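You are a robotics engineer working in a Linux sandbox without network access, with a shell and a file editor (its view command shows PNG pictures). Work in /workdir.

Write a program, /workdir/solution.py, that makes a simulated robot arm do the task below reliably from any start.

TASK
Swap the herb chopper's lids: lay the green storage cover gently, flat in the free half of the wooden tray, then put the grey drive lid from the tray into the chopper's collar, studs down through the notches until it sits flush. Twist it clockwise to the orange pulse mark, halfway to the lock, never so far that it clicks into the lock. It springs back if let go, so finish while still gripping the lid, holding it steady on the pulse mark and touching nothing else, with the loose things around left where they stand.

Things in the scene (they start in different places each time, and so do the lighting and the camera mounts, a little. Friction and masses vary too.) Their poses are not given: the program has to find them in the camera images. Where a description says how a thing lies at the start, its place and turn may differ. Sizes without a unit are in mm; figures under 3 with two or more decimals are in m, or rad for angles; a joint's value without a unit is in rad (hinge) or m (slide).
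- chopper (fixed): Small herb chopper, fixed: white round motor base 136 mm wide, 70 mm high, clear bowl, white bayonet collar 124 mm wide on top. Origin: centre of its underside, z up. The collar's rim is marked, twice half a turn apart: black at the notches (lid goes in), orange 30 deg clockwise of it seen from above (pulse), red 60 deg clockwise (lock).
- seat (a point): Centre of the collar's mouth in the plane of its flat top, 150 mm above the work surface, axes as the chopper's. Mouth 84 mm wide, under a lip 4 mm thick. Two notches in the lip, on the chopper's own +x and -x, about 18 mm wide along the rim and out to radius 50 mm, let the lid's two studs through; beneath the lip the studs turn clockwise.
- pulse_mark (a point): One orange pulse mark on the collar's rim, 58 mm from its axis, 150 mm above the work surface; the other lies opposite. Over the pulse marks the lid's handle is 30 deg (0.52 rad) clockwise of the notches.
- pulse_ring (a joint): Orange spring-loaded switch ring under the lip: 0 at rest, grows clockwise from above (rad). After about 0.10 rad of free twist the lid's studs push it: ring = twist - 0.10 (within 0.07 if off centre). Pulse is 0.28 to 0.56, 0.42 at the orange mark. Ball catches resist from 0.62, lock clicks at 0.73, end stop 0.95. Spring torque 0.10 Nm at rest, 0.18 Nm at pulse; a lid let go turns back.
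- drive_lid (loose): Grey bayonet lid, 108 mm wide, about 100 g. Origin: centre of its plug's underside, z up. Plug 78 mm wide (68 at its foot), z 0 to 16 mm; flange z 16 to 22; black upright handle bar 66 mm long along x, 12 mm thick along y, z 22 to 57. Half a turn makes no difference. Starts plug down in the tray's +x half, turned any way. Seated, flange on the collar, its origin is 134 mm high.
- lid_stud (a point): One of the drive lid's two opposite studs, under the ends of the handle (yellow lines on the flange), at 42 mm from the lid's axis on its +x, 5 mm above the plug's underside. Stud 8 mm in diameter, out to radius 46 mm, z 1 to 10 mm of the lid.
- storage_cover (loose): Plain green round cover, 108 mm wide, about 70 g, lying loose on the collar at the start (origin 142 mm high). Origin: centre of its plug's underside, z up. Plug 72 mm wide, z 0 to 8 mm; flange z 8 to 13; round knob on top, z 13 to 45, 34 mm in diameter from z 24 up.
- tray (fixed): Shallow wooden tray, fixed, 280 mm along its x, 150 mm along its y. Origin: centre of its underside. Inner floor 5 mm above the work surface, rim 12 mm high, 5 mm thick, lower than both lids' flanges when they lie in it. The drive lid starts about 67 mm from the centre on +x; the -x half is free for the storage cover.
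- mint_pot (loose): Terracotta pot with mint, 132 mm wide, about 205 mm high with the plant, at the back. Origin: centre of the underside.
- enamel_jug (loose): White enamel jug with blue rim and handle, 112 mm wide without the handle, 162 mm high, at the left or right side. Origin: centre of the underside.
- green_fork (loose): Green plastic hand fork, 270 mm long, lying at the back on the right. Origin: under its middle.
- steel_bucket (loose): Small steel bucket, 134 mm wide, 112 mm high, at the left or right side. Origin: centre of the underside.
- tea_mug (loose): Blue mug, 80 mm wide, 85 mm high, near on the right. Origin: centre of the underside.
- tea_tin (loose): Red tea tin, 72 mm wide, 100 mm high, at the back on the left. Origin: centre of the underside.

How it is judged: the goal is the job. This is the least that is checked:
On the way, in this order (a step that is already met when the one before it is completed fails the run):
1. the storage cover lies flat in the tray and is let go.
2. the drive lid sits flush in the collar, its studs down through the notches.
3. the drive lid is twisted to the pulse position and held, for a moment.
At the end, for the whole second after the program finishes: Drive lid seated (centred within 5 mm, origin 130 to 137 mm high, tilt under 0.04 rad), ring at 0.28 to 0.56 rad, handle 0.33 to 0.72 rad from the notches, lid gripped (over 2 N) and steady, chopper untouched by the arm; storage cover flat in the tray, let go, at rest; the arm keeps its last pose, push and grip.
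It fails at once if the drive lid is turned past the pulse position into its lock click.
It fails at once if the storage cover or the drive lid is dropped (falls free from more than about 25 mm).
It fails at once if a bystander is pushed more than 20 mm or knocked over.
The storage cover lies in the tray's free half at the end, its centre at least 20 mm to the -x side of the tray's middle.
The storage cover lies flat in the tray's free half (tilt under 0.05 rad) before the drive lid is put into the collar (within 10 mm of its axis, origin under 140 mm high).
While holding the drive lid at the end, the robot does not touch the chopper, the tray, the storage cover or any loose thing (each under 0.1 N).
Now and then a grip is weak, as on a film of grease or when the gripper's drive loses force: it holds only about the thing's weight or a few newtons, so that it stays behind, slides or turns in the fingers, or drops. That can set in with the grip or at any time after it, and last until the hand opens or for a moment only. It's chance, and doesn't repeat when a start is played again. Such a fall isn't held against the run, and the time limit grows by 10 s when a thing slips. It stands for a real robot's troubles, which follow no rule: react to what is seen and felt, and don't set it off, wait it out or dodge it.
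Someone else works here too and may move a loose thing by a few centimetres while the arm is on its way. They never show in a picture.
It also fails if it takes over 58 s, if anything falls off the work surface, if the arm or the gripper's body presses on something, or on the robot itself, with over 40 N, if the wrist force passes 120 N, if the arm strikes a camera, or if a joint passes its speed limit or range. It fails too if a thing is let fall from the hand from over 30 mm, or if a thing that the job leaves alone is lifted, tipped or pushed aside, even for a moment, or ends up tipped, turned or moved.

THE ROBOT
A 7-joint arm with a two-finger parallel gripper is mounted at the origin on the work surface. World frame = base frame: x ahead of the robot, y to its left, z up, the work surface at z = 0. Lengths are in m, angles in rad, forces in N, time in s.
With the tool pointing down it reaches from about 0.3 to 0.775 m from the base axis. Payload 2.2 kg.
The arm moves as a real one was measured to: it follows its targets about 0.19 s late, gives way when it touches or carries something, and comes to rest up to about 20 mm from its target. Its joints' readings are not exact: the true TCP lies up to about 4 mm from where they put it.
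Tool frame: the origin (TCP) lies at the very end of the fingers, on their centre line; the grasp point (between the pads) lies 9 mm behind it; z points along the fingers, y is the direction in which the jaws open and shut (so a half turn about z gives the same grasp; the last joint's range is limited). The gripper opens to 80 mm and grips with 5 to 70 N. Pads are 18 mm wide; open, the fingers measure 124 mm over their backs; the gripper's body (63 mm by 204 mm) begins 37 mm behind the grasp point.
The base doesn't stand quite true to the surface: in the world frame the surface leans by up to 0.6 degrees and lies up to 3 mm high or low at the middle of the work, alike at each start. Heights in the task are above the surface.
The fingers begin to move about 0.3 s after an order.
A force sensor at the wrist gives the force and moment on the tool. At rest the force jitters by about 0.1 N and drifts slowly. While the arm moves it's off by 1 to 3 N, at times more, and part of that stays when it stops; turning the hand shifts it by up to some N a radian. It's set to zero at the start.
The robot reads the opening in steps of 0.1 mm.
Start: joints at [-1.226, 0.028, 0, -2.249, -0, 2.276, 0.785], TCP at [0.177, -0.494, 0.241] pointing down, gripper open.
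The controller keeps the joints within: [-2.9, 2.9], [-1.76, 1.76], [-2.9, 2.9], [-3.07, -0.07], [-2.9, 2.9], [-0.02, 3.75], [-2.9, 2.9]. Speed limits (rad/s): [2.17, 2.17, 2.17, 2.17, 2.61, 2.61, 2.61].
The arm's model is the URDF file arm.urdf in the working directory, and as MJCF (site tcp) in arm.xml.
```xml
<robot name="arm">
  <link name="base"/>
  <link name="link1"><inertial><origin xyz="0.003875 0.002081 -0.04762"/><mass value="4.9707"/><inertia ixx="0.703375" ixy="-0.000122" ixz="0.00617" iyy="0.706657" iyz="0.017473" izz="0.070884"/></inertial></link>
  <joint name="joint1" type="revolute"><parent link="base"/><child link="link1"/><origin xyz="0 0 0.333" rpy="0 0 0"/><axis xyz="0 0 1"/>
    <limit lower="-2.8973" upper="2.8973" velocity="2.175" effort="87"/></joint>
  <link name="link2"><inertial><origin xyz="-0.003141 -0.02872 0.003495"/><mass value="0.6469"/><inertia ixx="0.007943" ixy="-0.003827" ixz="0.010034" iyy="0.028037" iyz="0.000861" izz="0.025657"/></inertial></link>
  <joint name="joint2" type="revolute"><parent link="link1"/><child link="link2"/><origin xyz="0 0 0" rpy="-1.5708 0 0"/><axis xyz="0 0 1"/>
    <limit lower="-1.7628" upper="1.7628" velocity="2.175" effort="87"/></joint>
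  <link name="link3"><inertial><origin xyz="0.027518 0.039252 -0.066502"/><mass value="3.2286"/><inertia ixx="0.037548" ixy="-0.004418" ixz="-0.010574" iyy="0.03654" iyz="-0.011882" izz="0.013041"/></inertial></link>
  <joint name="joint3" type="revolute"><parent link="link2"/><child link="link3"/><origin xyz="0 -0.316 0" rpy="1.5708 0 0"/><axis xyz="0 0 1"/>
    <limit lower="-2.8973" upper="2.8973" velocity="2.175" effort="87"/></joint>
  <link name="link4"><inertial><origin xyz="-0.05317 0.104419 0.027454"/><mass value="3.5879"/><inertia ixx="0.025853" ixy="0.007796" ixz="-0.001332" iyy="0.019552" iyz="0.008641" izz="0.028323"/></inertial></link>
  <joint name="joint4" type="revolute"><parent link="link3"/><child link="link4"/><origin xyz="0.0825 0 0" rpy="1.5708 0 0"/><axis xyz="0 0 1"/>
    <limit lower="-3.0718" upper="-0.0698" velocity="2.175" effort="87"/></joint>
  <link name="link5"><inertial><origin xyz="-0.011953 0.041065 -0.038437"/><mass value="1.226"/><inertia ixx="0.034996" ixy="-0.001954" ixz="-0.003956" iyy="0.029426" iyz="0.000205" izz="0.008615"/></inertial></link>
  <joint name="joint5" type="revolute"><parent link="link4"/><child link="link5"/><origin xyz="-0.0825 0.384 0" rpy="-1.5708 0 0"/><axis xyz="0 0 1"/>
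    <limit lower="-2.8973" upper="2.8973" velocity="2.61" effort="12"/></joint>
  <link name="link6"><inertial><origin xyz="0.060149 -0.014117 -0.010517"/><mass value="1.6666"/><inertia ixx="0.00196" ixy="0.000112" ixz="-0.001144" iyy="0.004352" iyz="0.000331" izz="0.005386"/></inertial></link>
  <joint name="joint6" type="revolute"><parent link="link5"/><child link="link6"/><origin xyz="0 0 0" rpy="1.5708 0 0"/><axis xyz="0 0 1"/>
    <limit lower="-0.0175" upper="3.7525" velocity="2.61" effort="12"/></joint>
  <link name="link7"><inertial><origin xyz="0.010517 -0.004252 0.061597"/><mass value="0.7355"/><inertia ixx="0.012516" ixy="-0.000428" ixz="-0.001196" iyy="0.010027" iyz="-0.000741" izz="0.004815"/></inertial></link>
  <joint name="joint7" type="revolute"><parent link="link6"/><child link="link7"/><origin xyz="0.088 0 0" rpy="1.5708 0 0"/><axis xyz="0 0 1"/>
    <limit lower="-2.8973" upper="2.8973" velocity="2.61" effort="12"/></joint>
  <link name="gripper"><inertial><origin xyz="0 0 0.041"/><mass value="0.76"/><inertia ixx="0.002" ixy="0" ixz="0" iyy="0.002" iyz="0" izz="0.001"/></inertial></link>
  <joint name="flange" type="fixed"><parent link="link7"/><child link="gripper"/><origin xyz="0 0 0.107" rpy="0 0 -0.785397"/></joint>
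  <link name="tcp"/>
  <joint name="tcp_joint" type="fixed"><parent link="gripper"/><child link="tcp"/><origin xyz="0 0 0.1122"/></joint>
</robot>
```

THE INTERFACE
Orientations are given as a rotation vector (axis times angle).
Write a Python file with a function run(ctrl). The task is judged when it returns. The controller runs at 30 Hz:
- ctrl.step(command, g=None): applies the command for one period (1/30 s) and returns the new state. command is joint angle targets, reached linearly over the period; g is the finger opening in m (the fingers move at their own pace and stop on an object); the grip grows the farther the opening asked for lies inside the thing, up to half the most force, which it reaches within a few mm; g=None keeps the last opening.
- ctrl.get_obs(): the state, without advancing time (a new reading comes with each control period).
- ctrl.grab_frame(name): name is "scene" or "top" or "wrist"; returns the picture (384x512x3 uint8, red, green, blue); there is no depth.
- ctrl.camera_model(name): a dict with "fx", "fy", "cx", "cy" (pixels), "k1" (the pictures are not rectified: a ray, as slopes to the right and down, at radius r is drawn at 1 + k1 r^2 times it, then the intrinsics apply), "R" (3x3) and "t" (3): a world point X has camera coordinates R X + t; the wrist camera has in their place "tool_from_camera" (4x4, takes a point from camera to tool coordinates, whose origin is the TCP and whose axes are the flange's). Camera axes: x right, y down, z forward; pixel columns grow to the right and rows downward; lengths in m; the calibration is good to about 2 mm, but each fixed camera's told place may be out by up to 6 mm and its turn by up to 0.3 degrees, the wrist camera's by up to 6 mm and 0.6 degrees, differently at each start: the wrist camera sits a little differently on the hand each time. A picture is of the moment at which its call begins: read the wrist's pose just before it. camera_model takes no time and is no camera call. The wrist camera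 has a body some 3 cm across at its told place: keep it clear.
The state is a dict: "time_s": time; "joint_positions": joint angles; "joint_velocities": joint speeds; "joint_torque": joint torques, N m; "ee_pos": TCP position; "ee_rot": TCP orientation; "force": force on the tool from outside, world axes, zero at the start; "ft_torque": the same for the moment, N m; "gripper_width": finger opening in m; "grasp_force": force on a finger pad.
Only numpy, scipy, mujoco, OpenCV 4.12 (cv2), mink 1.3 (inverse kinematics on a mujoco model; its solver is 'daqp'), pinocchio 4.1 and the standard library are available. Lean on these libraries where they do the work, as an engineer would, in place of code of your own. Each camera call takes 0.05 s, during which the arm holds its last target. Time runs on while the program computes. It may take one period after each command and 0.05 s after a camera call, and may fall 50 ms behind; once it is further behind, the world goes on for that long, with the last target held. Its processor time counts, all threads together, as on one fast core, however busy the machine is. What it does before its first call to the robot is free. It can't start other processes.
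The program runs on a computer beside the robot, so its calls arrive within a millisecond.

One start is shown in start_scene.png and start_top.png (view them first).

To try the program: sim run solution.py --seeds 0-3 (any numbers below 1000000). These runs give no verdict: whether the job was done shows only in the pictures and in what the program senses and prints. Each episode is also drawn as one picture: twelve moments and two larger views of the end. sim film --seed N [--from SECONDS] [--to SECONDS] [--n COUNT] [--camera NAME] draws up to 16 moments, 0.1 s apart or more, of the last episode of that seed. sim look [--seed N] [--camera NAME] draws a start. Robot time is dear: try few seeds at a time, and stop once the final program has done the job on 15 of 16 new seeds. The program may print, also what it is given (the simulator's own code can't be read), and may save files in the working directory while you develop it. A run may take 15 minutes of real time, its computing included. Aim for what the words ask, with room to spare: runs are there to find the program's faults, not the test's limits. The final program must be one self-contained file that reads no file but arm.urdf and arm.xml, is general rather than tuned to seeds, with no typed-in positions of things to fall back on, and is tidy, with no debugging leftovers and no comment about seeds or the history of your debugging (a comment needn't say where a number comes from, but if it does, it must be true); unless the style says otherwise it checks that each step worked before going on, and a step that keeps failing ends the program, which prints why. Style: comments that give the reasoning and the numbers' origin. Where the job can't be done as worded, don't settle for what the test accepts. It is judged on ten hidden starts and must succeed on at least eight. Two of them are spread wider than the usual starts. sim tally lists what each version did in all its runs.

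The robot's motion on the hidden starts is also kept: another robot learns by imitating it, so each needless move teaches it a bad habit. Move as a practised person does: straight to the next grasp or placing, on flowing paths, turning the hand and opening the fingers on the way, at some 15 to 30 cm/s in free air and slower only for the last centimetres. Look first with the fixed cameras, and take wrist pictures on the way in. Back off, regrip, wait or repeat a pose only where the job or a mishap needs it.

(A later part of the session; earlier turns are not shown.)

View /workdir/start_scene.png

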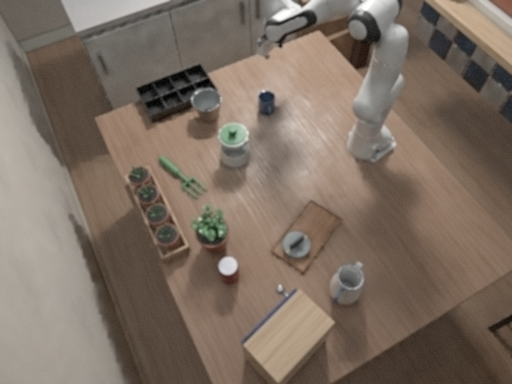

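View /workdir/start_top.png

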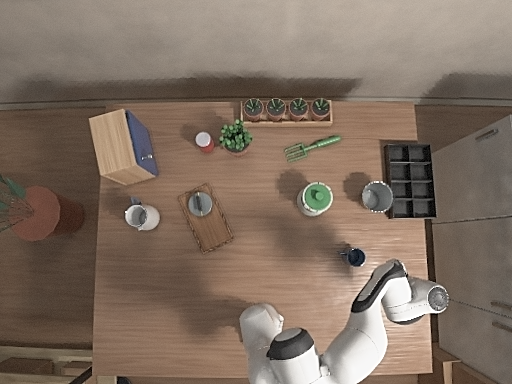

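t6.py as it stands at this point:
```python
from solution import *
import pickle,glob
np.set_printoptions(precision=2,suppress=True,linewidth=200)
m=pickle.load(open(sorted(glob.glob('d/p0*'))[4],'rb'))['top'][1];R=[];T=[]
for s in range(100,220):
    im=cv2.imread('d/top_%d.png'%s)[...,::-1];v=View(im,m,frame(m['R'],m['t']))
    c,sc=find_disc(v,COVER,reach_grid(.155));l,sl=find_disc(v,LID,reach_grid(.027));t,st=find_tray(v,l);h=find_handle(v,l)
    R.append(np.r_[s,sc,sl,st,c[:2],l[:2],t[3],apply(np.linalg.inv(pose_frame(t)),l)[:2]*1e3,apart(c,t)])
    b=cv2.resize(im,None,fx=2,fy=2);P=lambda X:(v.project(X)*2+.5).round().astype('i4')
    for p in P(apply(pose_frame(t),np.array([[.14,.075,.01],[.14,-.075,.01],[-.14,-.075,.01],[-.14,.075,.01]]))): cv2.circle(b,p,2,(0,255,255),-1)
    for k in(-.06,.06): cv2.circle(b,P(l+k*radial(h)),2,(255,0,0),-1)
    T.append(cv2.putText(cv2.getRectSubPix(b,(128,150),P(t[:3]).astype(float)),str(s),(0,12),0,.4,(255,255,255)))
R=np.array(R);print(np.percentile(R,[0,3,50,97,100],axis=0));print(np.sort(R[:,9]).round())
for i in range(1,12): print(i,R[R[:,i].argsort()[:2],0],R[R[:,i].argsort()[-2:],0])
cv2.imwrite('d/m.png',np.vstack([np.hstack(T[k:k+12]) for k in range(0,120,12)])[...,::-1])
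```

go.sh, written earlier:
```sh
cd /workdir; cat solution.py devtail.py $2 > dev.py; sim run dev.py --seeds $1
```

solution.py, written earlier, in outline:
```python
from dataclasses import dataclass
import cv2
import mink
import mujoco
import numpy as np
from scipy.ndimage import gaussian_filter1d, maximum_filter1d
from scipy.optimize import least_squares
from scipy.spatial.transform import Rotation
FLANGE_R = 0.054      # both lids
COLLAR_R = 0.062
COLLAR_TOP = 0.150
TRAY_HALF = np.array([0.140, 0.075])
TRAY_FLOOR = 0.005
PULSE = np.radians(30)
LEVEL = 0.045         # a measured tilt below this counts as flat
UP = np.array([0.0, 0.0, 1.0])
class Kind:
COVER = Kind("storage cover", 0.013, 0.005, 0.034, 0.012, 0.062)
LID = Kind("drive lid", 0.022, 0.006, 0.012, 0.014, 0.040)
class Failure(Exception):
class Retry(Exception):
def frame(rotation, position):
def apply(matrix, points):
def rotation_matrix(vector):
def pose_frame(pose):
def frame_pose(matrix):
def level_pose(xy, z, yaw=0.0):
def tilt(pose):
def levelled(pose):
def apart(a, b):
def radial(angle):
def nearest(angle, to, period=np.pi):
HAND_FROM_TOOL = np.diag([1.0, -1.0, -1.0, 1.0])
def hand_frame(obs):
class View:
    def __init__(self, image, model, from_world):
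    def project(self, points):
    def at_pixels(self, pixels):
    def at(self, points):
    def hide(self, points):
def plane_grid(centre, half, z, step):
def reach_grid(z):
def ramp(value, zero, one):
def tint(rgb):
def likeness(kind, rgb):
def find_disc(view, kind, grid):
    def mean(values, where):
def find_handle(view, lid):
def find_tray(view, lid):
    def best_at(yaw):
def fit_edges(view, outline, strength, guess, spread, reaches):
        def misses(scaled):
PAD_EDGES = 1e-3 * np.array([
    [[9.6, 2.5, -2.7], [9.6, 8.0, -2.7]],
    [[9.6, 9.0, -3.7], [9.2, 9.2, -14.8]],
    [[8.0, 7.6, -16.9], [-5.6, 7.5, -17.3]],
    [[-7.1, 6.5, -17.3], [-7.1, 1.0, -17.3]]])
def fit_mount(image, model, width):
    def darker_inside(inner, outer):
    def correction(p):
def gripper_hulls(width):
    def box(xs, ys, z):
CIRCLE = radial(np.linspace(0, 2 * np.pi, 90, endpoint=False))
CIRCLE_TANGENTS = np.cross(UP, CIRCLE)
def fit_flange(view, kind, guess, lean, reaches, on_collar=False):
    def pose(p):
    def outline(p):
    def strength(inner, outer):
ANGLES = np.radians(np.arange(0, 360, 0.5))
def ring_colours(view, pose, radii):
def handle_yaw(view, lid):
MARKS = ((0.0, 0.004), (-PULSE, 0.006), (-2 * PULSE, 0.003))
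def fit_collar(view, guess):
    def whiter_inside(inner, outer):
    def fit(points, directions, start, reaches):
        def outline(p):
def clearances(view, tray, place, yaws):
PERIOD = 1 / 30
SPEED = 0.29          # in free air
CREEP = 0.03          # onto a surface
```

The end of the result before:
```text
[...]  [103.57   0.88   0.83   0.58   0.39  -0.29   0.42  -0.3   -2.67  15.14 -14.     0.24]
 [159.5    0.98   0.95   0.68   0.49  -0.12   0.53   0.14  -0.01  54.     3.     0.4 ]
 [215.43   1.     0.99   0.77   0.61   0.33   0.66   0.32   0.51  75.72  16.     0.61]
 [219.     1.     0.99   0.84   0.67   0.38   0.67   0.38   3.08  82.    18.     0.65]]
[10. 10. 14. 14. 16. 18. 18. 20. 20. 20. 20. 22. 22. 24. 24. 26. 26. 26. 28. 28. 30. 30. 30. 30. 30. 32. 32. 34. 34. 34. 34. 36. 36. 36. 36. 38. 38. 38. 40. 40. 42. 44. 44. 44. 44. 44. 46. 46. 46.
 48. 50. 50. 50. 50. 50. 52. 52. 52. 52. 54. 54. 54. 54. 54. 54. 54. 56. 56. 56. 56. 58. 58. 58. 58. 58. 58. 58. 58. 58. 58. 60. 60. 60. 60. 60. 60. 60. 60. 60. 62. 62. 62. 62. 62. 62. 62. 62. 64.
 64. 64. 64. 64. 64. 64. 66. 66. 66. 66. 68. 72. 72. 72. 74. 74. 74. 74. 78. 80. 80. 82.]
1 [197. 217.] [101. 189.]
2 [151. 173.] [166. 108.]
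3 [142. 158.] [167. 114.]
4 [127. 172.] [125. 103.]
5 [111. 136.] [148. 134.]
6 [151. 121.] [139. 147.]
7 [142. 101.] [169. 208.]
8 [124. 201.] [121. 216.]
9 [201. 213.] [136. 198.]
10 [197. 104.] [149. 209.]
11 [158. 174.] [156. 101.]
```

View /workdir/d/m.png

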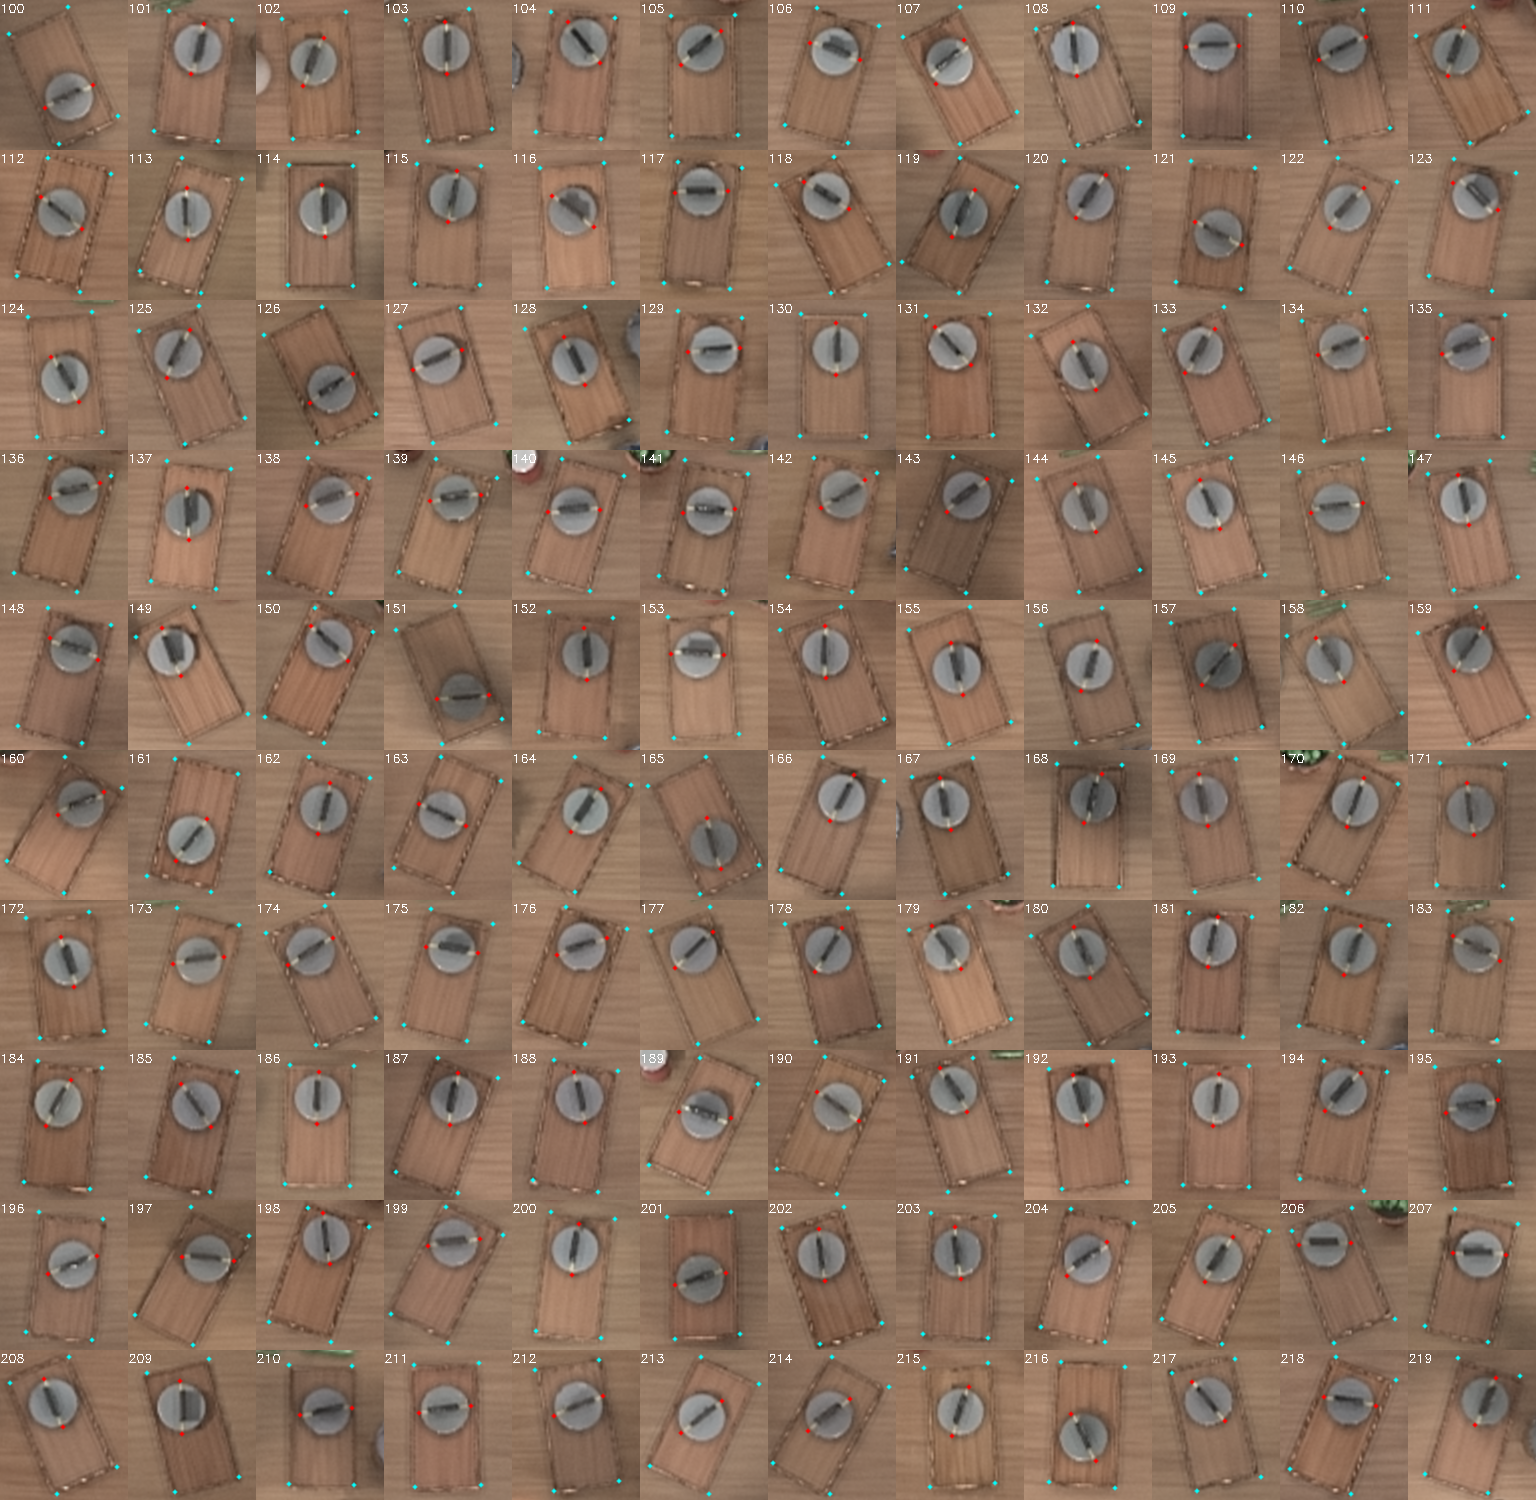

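```bash
cd /workdir; cat >> t6.py <<'E'
fl=abs(R[:,8])>1.6;sx=np.where(fl,-1,1)*R[:,9];yaw=nearest(R[:,8],0);tx=R[:,6]-np.cos(yaw)*sx/1e3
print('--');o=sx.argsort();print(np.c_[R[:,0],sx,yaw,tx,R[:,6:8],R[:,4:6]][o[:22]]);print(np.corrcoef([sx,tx,R[:,6],abs(yaw),abs(R[:,7])])[0],np.percentile(tx,[0,5,50,95,100]),np.percentile(yaw,[0,5,50,95,100]))
E
python t6.py | sed -n '/^--/,$p'
cat > pr.py <<'E'
def _p(s):
    s.survey();a=s.arm;s.wrist_view();t=s.tray.copy();t[3]=nearest(t[3],0);a.cross(t,.25);a.descend(.2);a.finish();v,_=s.wrist_view()
    g=apply(pose_frame(t),plane_grid((0,0),(.155,.09),.005,.0005))[::-1,::-1]
    im=np.nan_to_num(v.at(g)).mean(-1);im=np.clip(128+9*(cv2.GaussianBlur(im,(0,0),1,sigmaY=3)-cv2.GaussianBlur(im,(0,0),12)),0,255).astype('u1')
    x=apply(np.linalg.inv(pose_frame(t)),s.place[LID][:3])[0]*1e3
    cv2.imwrite('d/tr_%d.png'%(200+x),cv2.putText(im,'%d'%x,(5,20),0,.7,255,2))
Job.run=_p
E
for s in 100-101 126 151 103 165 109 113; do sh go.sh $s pr.py >/dev/null; done; python -c "
import cv2,glob,numpy as np
I=[cv2.imread(f) for f in sorted(glob.glob('d/tr_*'))];I+=[I[0]*0]*(8-len(I));cv2.imwrite('d/m.png',np.vstack([np.hstack(I[:4]),np.hstack(I[4:])]))"
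```

View /workdir/d/m.png

```text
--
[[151.   -58.     0.4    0.42   0.36  -0.23   0.38   0.16]
 [100.   -54.     0.46   0.45   0.41   0.27   0.55  -0.15]
 [165.   -52.     0.49   0.48   0.43   0.26   0.4   -0.24]
 [126.   -44.     0.48   0.55   0.51   0.09   0.55  -0.17]
 [161.   -36.    -0.22   0.52   0.49  -0.15   0.53   0.12]
 [216.   -32.    -0.06   0.5    0.47   0.16   0.58  -0.08]
 [121.   -20.    -0.09   0.41   0.39   0.21   0.46  -0.14]
 [124.   -14.     0.1    0.55   0.54  -0.09   0.56   0.3 ]
 [201.   -10.     0.1    0.43   0.42   0.24   0.42  -0.07]
 [213.    10.    -0.42   0.55   0.56  -0.11   0.57   0.27]
 [155.    14.     0.38   0.43   0.44   0.23   0.59  -0.15]
 [163.    16.    -0.37   0.51   0.52   0.3    0.61  -0.25]
 [189.    18.    -0.41   0.61   0.63   0.1    0.6   -0.28]
 [214.    18.    -0.47   0.46   0.48   0.27   0.58  -0.28]
 [113.    20.    -0.31   0.52   0.54   0.26   0.44  -0.17]
 [156.    20.     0.3    0.43   0.45  -0.29   0.42   0.34]
 [157.    20.     0.24   0.5    0.52  -0.12   0.6    0.18]
 [132.    22.     0.51   0.42   0.44  -0.06   0.42   0.27]
 [137.    22.    -0.1    0.5    0.52   0.12   0.58  -0.21]
 [112.    24.    -0.23   0.44   0.46   0.22   0.47  -0.18]
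 [196.    24.    -0.09   0.46   0.49  -0.17   0.44   0.1 ]
 [172.    26.     0.12   0.57   0.6   -0.24   0.38   0.16]]
[ 1.    0.03  0.43 -0.11  0.03] [0.36 0.41 0.49 0.59 0.61] [-0.49 -0.42  0.    0.49  0.52]
```

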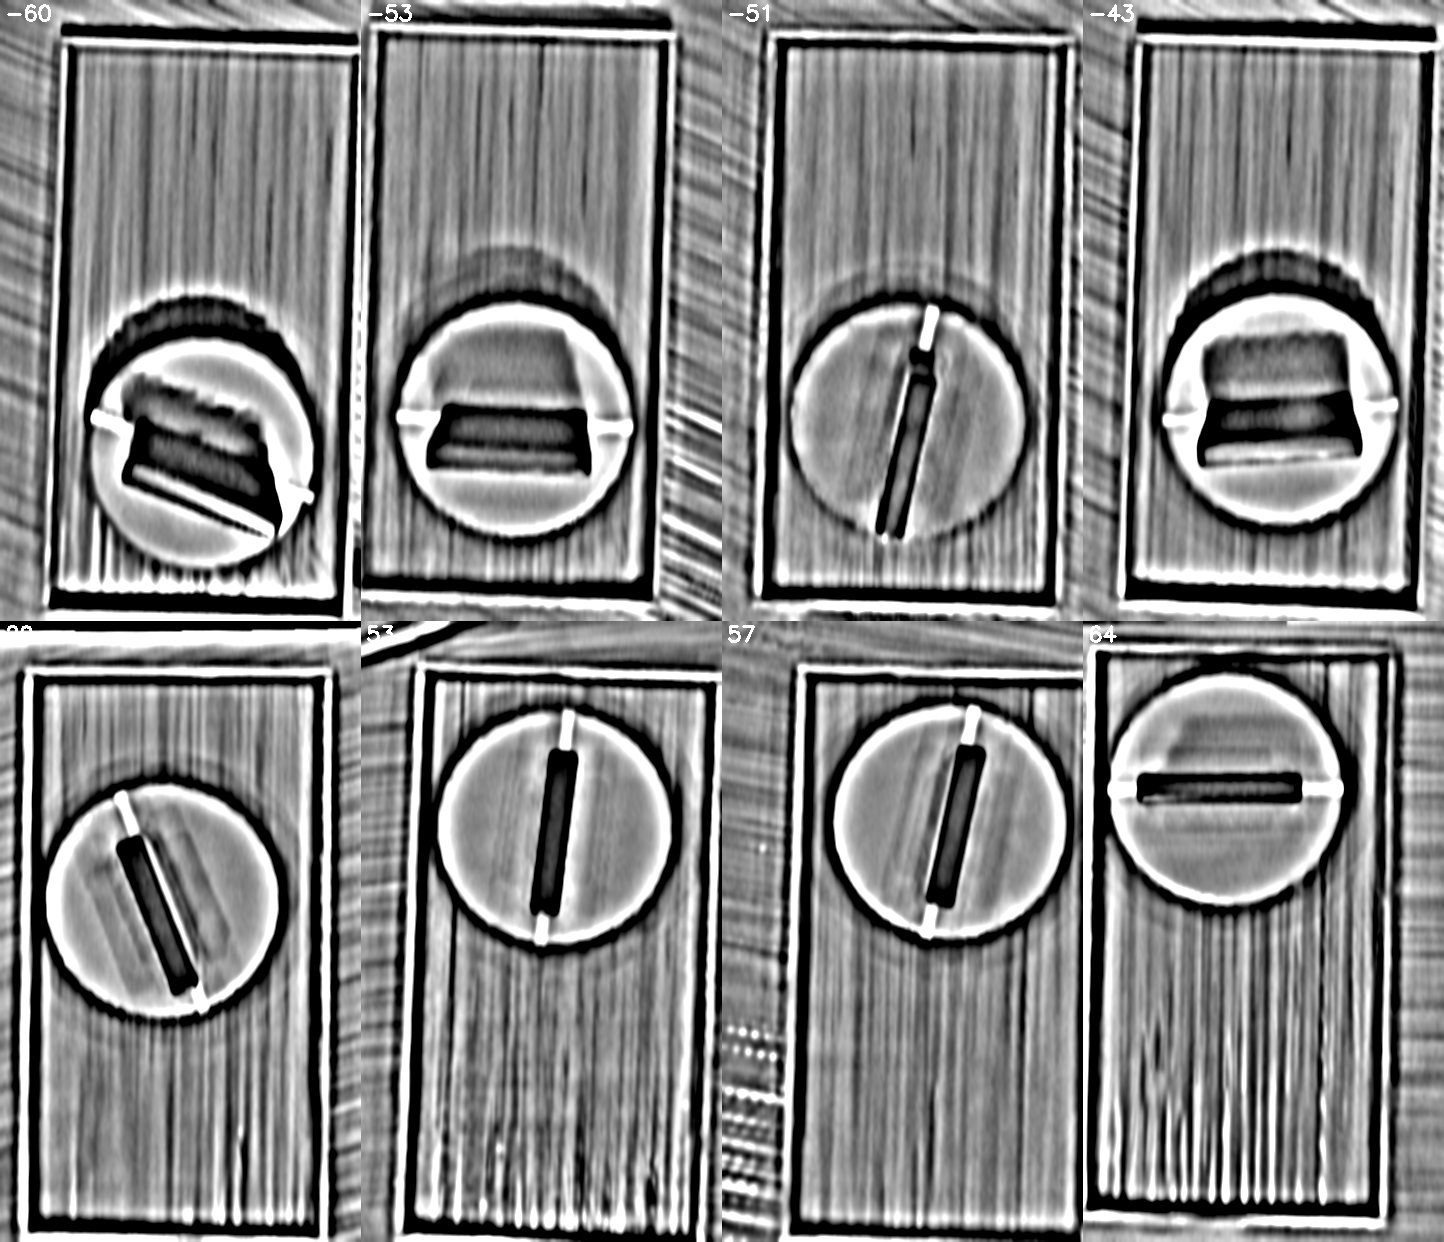

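```bash
cd /workdir; cat > t7.py <<'E'
import cv2,glob,numpy as np
from scipy.ndimage import gaussian_filter1d as G
np.set_printoptions(precision=2,suppress=True,linewidth=200)
fs=sorted(glob.glob('d/tr_*'));I=[cv2.imread(f,0).astype('f4') for f in fs]
reg=[(0,70,200),(1,70,200),(2,70,200),(3,70,200),(4,75,150),(4,420,520),(5,350,440),(6,350,520),(7,310,400),(0,200,290)]
P=[]
for i,a,b in reg:
    im=I[i];best=None
    for sh in np.arange(-.05,.05,.002):
        p=np.mean([np.interp(np.arange(361)+sh*(r-(a+b)/2),np.arange(361),im[r]) for r in range(a,b)],0)
        if best is None or np.diff(p).std()>best[0]: best=(np.diff(p).std(),p)
    p=best[1];e=abs(np.gradient(p));e=G(e,5);c=max(range(141,219),key=lambda c:e[c-141]+e[c+141]);p=(p-G(p,5))[c-120:c+121];P.append(p/p.std())
def cc(a,b): return max(np.corrcoef(a[12:-12],np.interp(120+k+s*np.arange(-108,109),np.arange(241),b))[0,1] for k in np.arange(-11,11,.5) for s in(.98,.99,1,1.01,1.02))
print([fs[r[0]][5:8] for r in reg])
print(np.array([[cc(a,b) for b in P] for a in P]));print(np.array([[cc(a,b[::-1]) for b in P] for a in P]))
E
python t7.py
```

```text
['139', '146', '148', '156', '220', '220', '253', '258', '264', '139']
[[1.   0.49 0.32 0.31 0.24 0.49 0.29 0.36 0.38 0.66]
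 [0.5  1.   0.4  0.23 0.36 0.47 0.3  0.34 0.24 0.32]
 [0.33 0.44 1.   0.94 0.33 0.36 0.19 0.44 0.19 0.41]
 [0.32 0.24 0.92 1.   0.42 0.2  0.19 0.42 0.16 0.3 ]
 [0.24 0.35 0.33 0.36 1.   0.21 0.13 0.39 0.17 0.23]
 [0.49 0.48 0.32 0.24 0.21 1.   0.32 0.38 0.26 0.46]
 [0.3  0.29 0.17 0.19 0.13 0.32 1.   0.23 0.24 0.34]
 [0.35 0.35 0.44 0.35 0.38 0.38 0.24 1.   0.34 0.46]
 [0.36 0.24 0.19 0.17 0.16 0.24 0.25 0.32 1.   0.21]
 [0.66 0.29 0.4  0.26 0.23 0.45 0.34 0.46 0.17 1.  ]]
[[0.44 0.53 0.15 0.37 0.3  0.36 0.22 0.27 0.3  0.4 ]
 [0.51 0.14 0.17 0.24 0.22 0.25 0.31 0.2  0.3  0.21]
 [0.16 0.16 0.34 0.27 0.2  0.33 0.39 0.13 0.25 0.22]
 [0.36 0.25 0.27 0.4  0.24 0.23 0.32 0.32 0.29 0.36]
 [0.28 0.22 0.23 0.24 0.23 0.39 0.3  0.2  0.21 0.28]
 [0.3  0.26 0.33 0.23 0.4  0.11 0.21 0.36 0.32 0.28]
 [0.22 0.32 0.4  0.3  0.28 0.2  0.25 0.35 0.36 0.21]
 [0.27 0.17 0.15 0.33 0.23 0.36 0.33 0.34 0.18 0.25]
 [0.25 0.29 0.23 0.27 0.23 0.31 0.36 0.22 0.38 0.2 ]
 [0.37 0.21 0.17 0.37 0.33 0.28 0.22 0.24 0.17 0.53]]
```

```bash
cd /workdir; cat > t8.py <<'E'
from solution import *
import glob,pickle
G=gaussian_filter1d
np.set_printoptions(precision=2,suppress=True,linewidth=200)
def prof(im,a=70,b=200):
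    best=None
    for sh in np.arange(-.05,.05,.004):
        p=np.mean([np.interp(np.arange(361)+sh*(r-(a+b)/2),np.arange(361),im[r]) for r in range(a,b,3)],0)
        if best is None or np.diff(p).std()>best[0]: best=(np.diff(p).std(),p)
    p=best[1];e=G(abs(np.gradient(p)),5);c=max(range(141,219),key=lambda c:e[c-141]+e[c+141]);return (G(p,1)-G(p,6))[c-120:c+121]
def cc(a,b): return max(np.corrcoef(a[25:-25],np.interp(120+k+s*np.arange(-95,96),np.arange(241),b))[0,1] for k in np.arange(-20,20,1) for s in(.98,1,1.02))
S=[prof(cv2.imread(f,0).astype('f4')) for f in sorted(glob.glob('d/tr_*'))[:4]]
for f in sorted(glob.glob('d/r_*')):
    L,F,E,C,M=pickle.load(open(f,'rb'));t=np.r_[E[0][4]/1e3,0,0];B=np.zeros((2,4))
    for n,im,o in F:
        if n!='wrist': continue
        H=hand_frame(o);v=View(im,C['wrist'],np.linalg.inv(H@HAND_FROM_TOOL@M))
        for h in gripper_hulls(o['gripper_width']): v.hide(apply(H,h))
        for k in(0,1):
            rgb=v.at(apply(pose_frame(t+[0,0,0,k*np.pi,0,0]),plane_grid((0,0),(.155,.09),.005,.0005))[::-1,::-1][:210])
            if not (tint(rgb[70:200,40:320])[1]>.06).mean()>.99: continue
            g=np.nan_to_num(rgb).mean(-1);p=prof(np.clip(9*(g-cv2.GaussianBlur(g,(0,0),12)),-128,128));B[k]=np.maximum(B[k],[cc(s,p) for s in S])
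    print(f,'unturned',B[0],'half turn',B[1])
E
python t8.py
```

```text
d/r_188513503.pkl unturned [0. 0. 0. 0.] half turn [0. 0. 0. 0.]
d/r_188596738.pkl unturned [0. 0. 0. 0.] half turn [0.54 0.5  0.4  0.35]
d/r_188599071.pkl unturned [0.46 0.41 0.29 0.27] half turn [0.35 0.38 0.35 0.42]
d/r_188600108.pkl unturned [0.33 0.4  0.32 0.24] half turn [0.44 0.54 0.51 0.43]
d/r_188603839.pkl unturned [0.23 0.26 0.65 0.65] half turn [0. 0. 0. 0.]
d/r_188620833.pkl unturned [0.32 0.33 0.26 0.46] half turn [0. 0. 0. 0.]
d/r_188622701.pkl unturned [0.36 0.24 0.31 0.35] half turn [0.43 0.41 0.37 0.44]
d/r_188665289.pkl unturned [0. 0. 0. 0.] half turn [0.54 0.5  0.4  0.35]
d/r_188692365.pkl unturned [0.34 0.46 0.27 0.4 ] half turn [0. 0. 0. 0.]
d/r_188693571.pkl unturned [0. 0. 0. 0.] half turn [0.38 0.41 0.41 0.28]
d/r_188701642.pkl unturned [0.34 0.46 0.32 0.41] half turn [0.51 0.35 0.26 0.37]
d/r_188708979.pkl unturned [0. 0. 0. 0.] half turn [0.31 0.36 0.46 0.5 ]
d/r_188722784.pkl unturned [0. 0. 0. 0.] half turn [0.42 0.33 0.48 0.39]
d/r_188730030.pkl unturned [0.21 0.38 0.32 0.17] half turn [0. 0. 0. 0.]
d/r_188730852.pkl unturned [0. 0. 0. 0.] half turn [0. 0. 0. 0.]
d/r_188736914.pkl unturned [0.36 0.37 0.3  0.33] half turn [0.41 0.48 0.36 0.41]
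d/r_188771142.pkl unturned [0. 0. 0. 0.] half turn [0.54 0.5  0.4  0.35]
d/r_215901396.pkl unturned [0.43 0.36 0.32 0.52] half turn [0.34 0.42 0.47 0.36]
d/r_215935740.pkl unturned [0. 0. 0. 0.] half turn [0.48 0.95 0.67 0.64]
d/r_215968218.pkl unturned [0.9  0.51 0.3  0.2 ] half turn [0. 0. 0. 0.]
d/r_215992477.pkl unturned [0. 0. 0. 0.] half turn [0. 0. 0. 0.]
```

```bash
cd /workdir; cat > t9.py <<'E'
from solution import *
import glob,pickle
np.set_printoptions(precision=1,suppress=True,linewidth=200)
def refine(view,t,side=.005,mode='min'):
    off=np.arange(-.024,.0241,.001);best=[]
    for dy in np.radians(np.arange(-3,3.1,.5)):
        p=t+[0,0,0,dy,0,0];sc=[]
        for ax in(0,1):
            tot=0
            for sg in(-1,1):
                X=np.zeros((len(off),40,3));X[...,ax]=sg*(TRAY_HALF[ax]-.0025)+off[:,None];X[...,1-ax]=np.linspace(-.9,.9,40)*TRAY_HALF[1-ax];X[...,2]=.012
                rgb=view.at(apply(pose_frame(p),X));l=np.log(rgb.sum(-1)+10);k=round(side/.001)
                a,b=[np.nan_to_num(np.clip(x,-.3,.3)*(tint(rgb)[1][k:-k]>.06)).mean(1) for x in(l[k:-k]-l[:-2*k],l[k:-k]-l[2*k:])]
                tot=tot+(np.minimum(a,b) if mode=='min' else (a+b)/2)
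            sc.append((tot.max(),off[k:-k][tot.argmax()]))
        best.append((sc[0][0]+2*sc[1][0],dy,sc[0][1],sc[1][1]))
    s,dy,x,y=max(best);p=t+[0,0,0,dy,0,0];return level_pose(apply(pose_frame(p),np.array([x,y,0])),0,p[3])
O=[];T=[];seen=set()
for f in sorted(glob.glob('d/r_*')):
    L,F,E,C,M=pickle.load(open(f,'rb'));t=np.r_[E[0][4]/1e3,0,0];l0=E[0][3][:3]/1e3
    ms=[e for e in E if e[1]=='meas' and e[2]=='drive lid' and e[3] is not None];gs=[e[0] for e in E if e[1]=='*stowed']
    if not gs or tuple(l0.round(2)) in seen: continue
    seen.add(tuple(l0.round(2)))
    e=[e for e in ms if gs[0]<e[0]<gs[0]+2][-1];l=e[3][:3]/1e3;rel=lambda t,l:np.r_[apply(np.linalg.inv(pose_frame(t)),l)[:2]*1e3,np.degrees(t[3])]
    n,im,o=min(F,key=lambda x:abs(x[2]['time_s']+.05-e[0]));H=hand_frame(o);v=View(im,C['wrist'],np.linalg.inv(H@HAND_FROM_TOOL@M))
    tw=refine(v,t+np.r_[(l-l0)[:2],0,0,0,0],mode='mean');g=rel(tw,l)
    im=im.copy()
    for p in v.project(apply(pose_frame(tw),np.array([[.1375,y,.012] for y in(-.0725,0,.0725)]+[[0,y,.012] for y in(-.0725,.0725)]))): cv2.circle(im,p.round().astype(int),2,(0,0,255),-1)
    T.append(cv2.resize(im,None,fx=.6,fy=.6,interpolation=cv2.INTER_AREA))
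    tv=View(F[0][1],C['top'],frame(C['top']['R'],C['top']['t']))
    O.append(np.r_[g[0],rel(t,l0)-g,rel(refine(tv,t),l0)-g,rel(refine(tv,t,mode='mean'),l0)-g]);print(O[-1])
print(np.mean(O,0),np.std(O,0),sep='\n');T=(T+[T[0]*0]*5)[:20]
cv2.imwrite('d/m.png',np.vstack([np.hstack(T[k:k+5]) for k in range(0,20,5)])[...,::-1])
E
python t9.py
```

View /workdir/d/m.png

```text
[ 67.9  -9.9   7.5   0.5 -13.9  -0.5   0.5 -12.9  11.5   0.5]
[73.7  6.3  6.9  1.5 -2.7 -0.1  1.5 -2.7 -1.1  1.5]
[ 51.7   0.3   2.7   2.5 -18.7   0.2   2.   -2.7   0.2   2. ]
[61.7  6.3  7.6  2.  11.2 12.2  1.5 10.2 12.2  1.5]
[38.   8.   4.8  1.5 12.  -2.8  1.  11.  10.2  1. ]
[33.1 -5.1 -8.7  1.5 -0.1  0.3  1.5 -2.1 -0.7  1.5]
[ 73.1  -9.1  -8.7   1.5   0.9  -0.7   1.5 -12.1 -11.7   1.5]
[42.8 -8.8  9.4  1.  -0.6  0.1  1.5 -0.6  0.1  1.5]
[ 74.2 -14.2  -6.6   1.5 -20.2  12.4   1.5 -19.3 -11.1   2. ]
[ 68.   -8.   -6.    0.  -13.1  10.5   0.5 -13.1   9.5   0.5]
[ 37.1 -11.1  -5.5   1.  -15.1   1.3   1.5 -13.1   1.3   1.5]
[59.   5.   7.3  1.5  0.  11.9  1.   1.  10.9  1. ]
[ 67.9  -7.9   8.5   0.5 -12.9  13.    1.  -11.9  11.    1. ]
[ 74.2 -10.2  -6.1   1.   -1.2  12.9   1.  -13.2  11.9   1. ]
[ 40.6  -8.6   9.2   1.5 -25.6  -9.8   1.5 -12.5 -10.1   2. ]
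[ 67.1  -9.1  -6.    2.   -0.1   0.5   2.5 -13.1 -11.    2. ]
[ 68.1  -8.1  -8.6   1.5  -0.1 -12.    1.   -0.1 -11.6   1.5]
[ 42.9  -8.9   4.4   1.    0.1 -14.6   1.  -11.9   9.4   1. ]
[57.8 -5.2  0.7  1.3 -5.6  1.9  1.3 -6.6  1.7  1.4]
[14.4  6.8  7.1  0.6 10.3  8.5  0.5  8.4  9.2  0.5]
```

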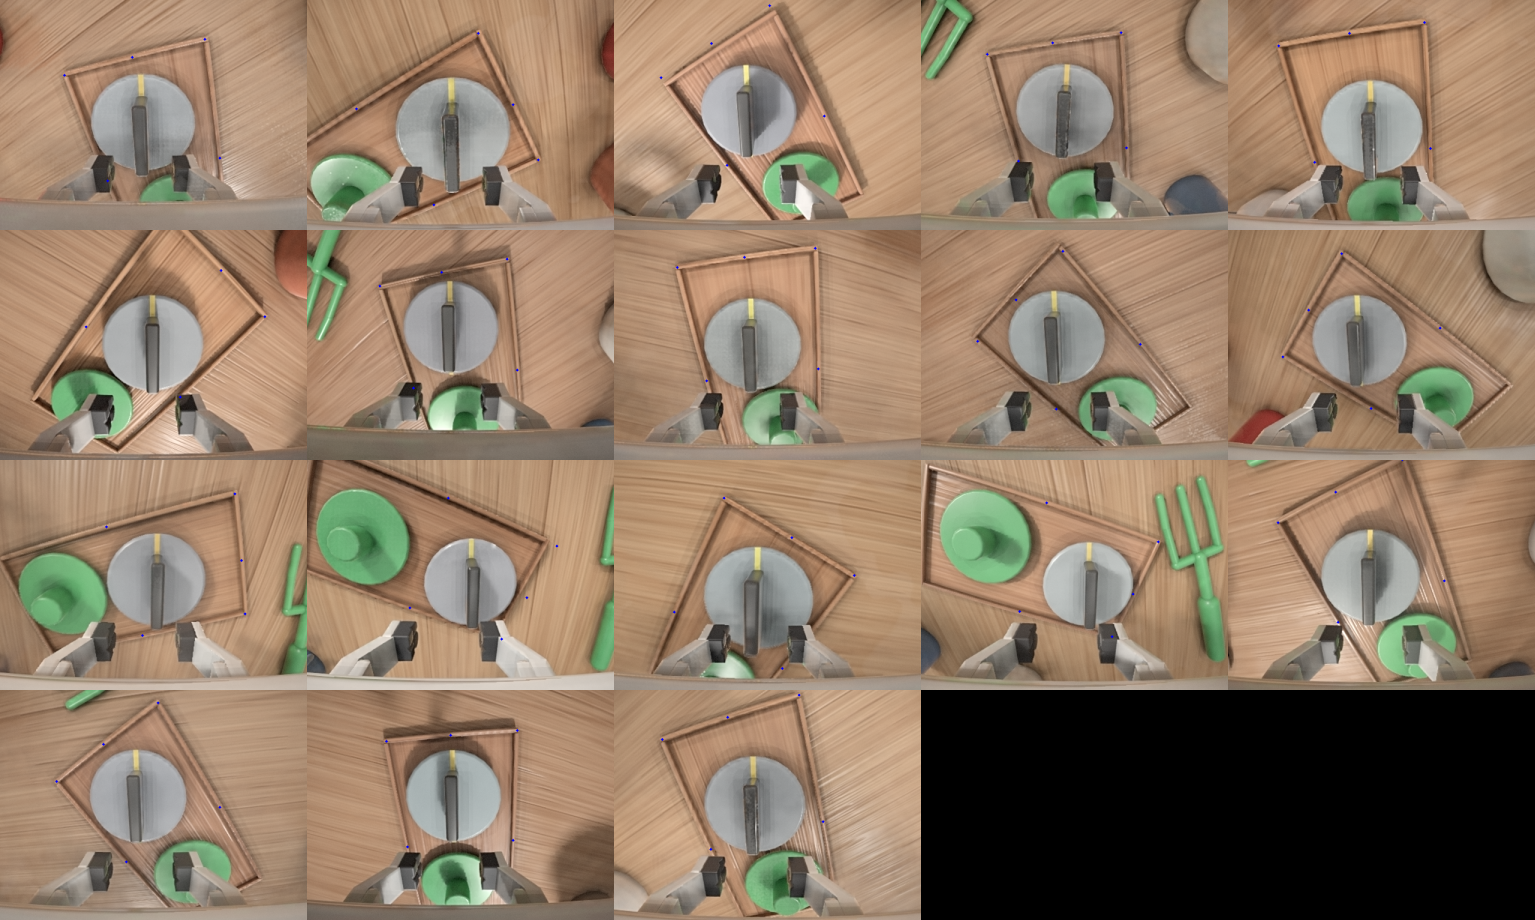

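```bash
cd /workdir; sed -e 's/^    O.append.*/    tt=tw+np.r_[0,0,0,.022,0,0];tt[:2]=l0[:2]-(rotation_matrix(tt[3]*UP)@np.r_[g[:2]\/1e3,0])[:2];im=np.nan_to_num(tv.at(apply(pose_frame(tt),plane_grid((0,0),(.17,.1),.01,.0008))[::-1,::-1]));im=np.clip((im-im.mean())*2+128,0,255).astype("u1").copy();[cv2.circle(im,(round(125+y\/.8),round(212+x\/.8)),2,(0,0,255),-1) for x in(-140,0,140) for y in (-75,0,75)];T[-1]=im;O.append(g)/' -e 's/\[:20\]/[:18]/; s/T\[k:k+5\]) for k in range(0,20,5)/T[k:k+6]) for k in range(0,18,6)/' t9.py > t10.py; python t10.py
```

View /workdir/d/m.png

```text
[57.8  0.3 -4.9]
[14.4  4.1 19.2]
```

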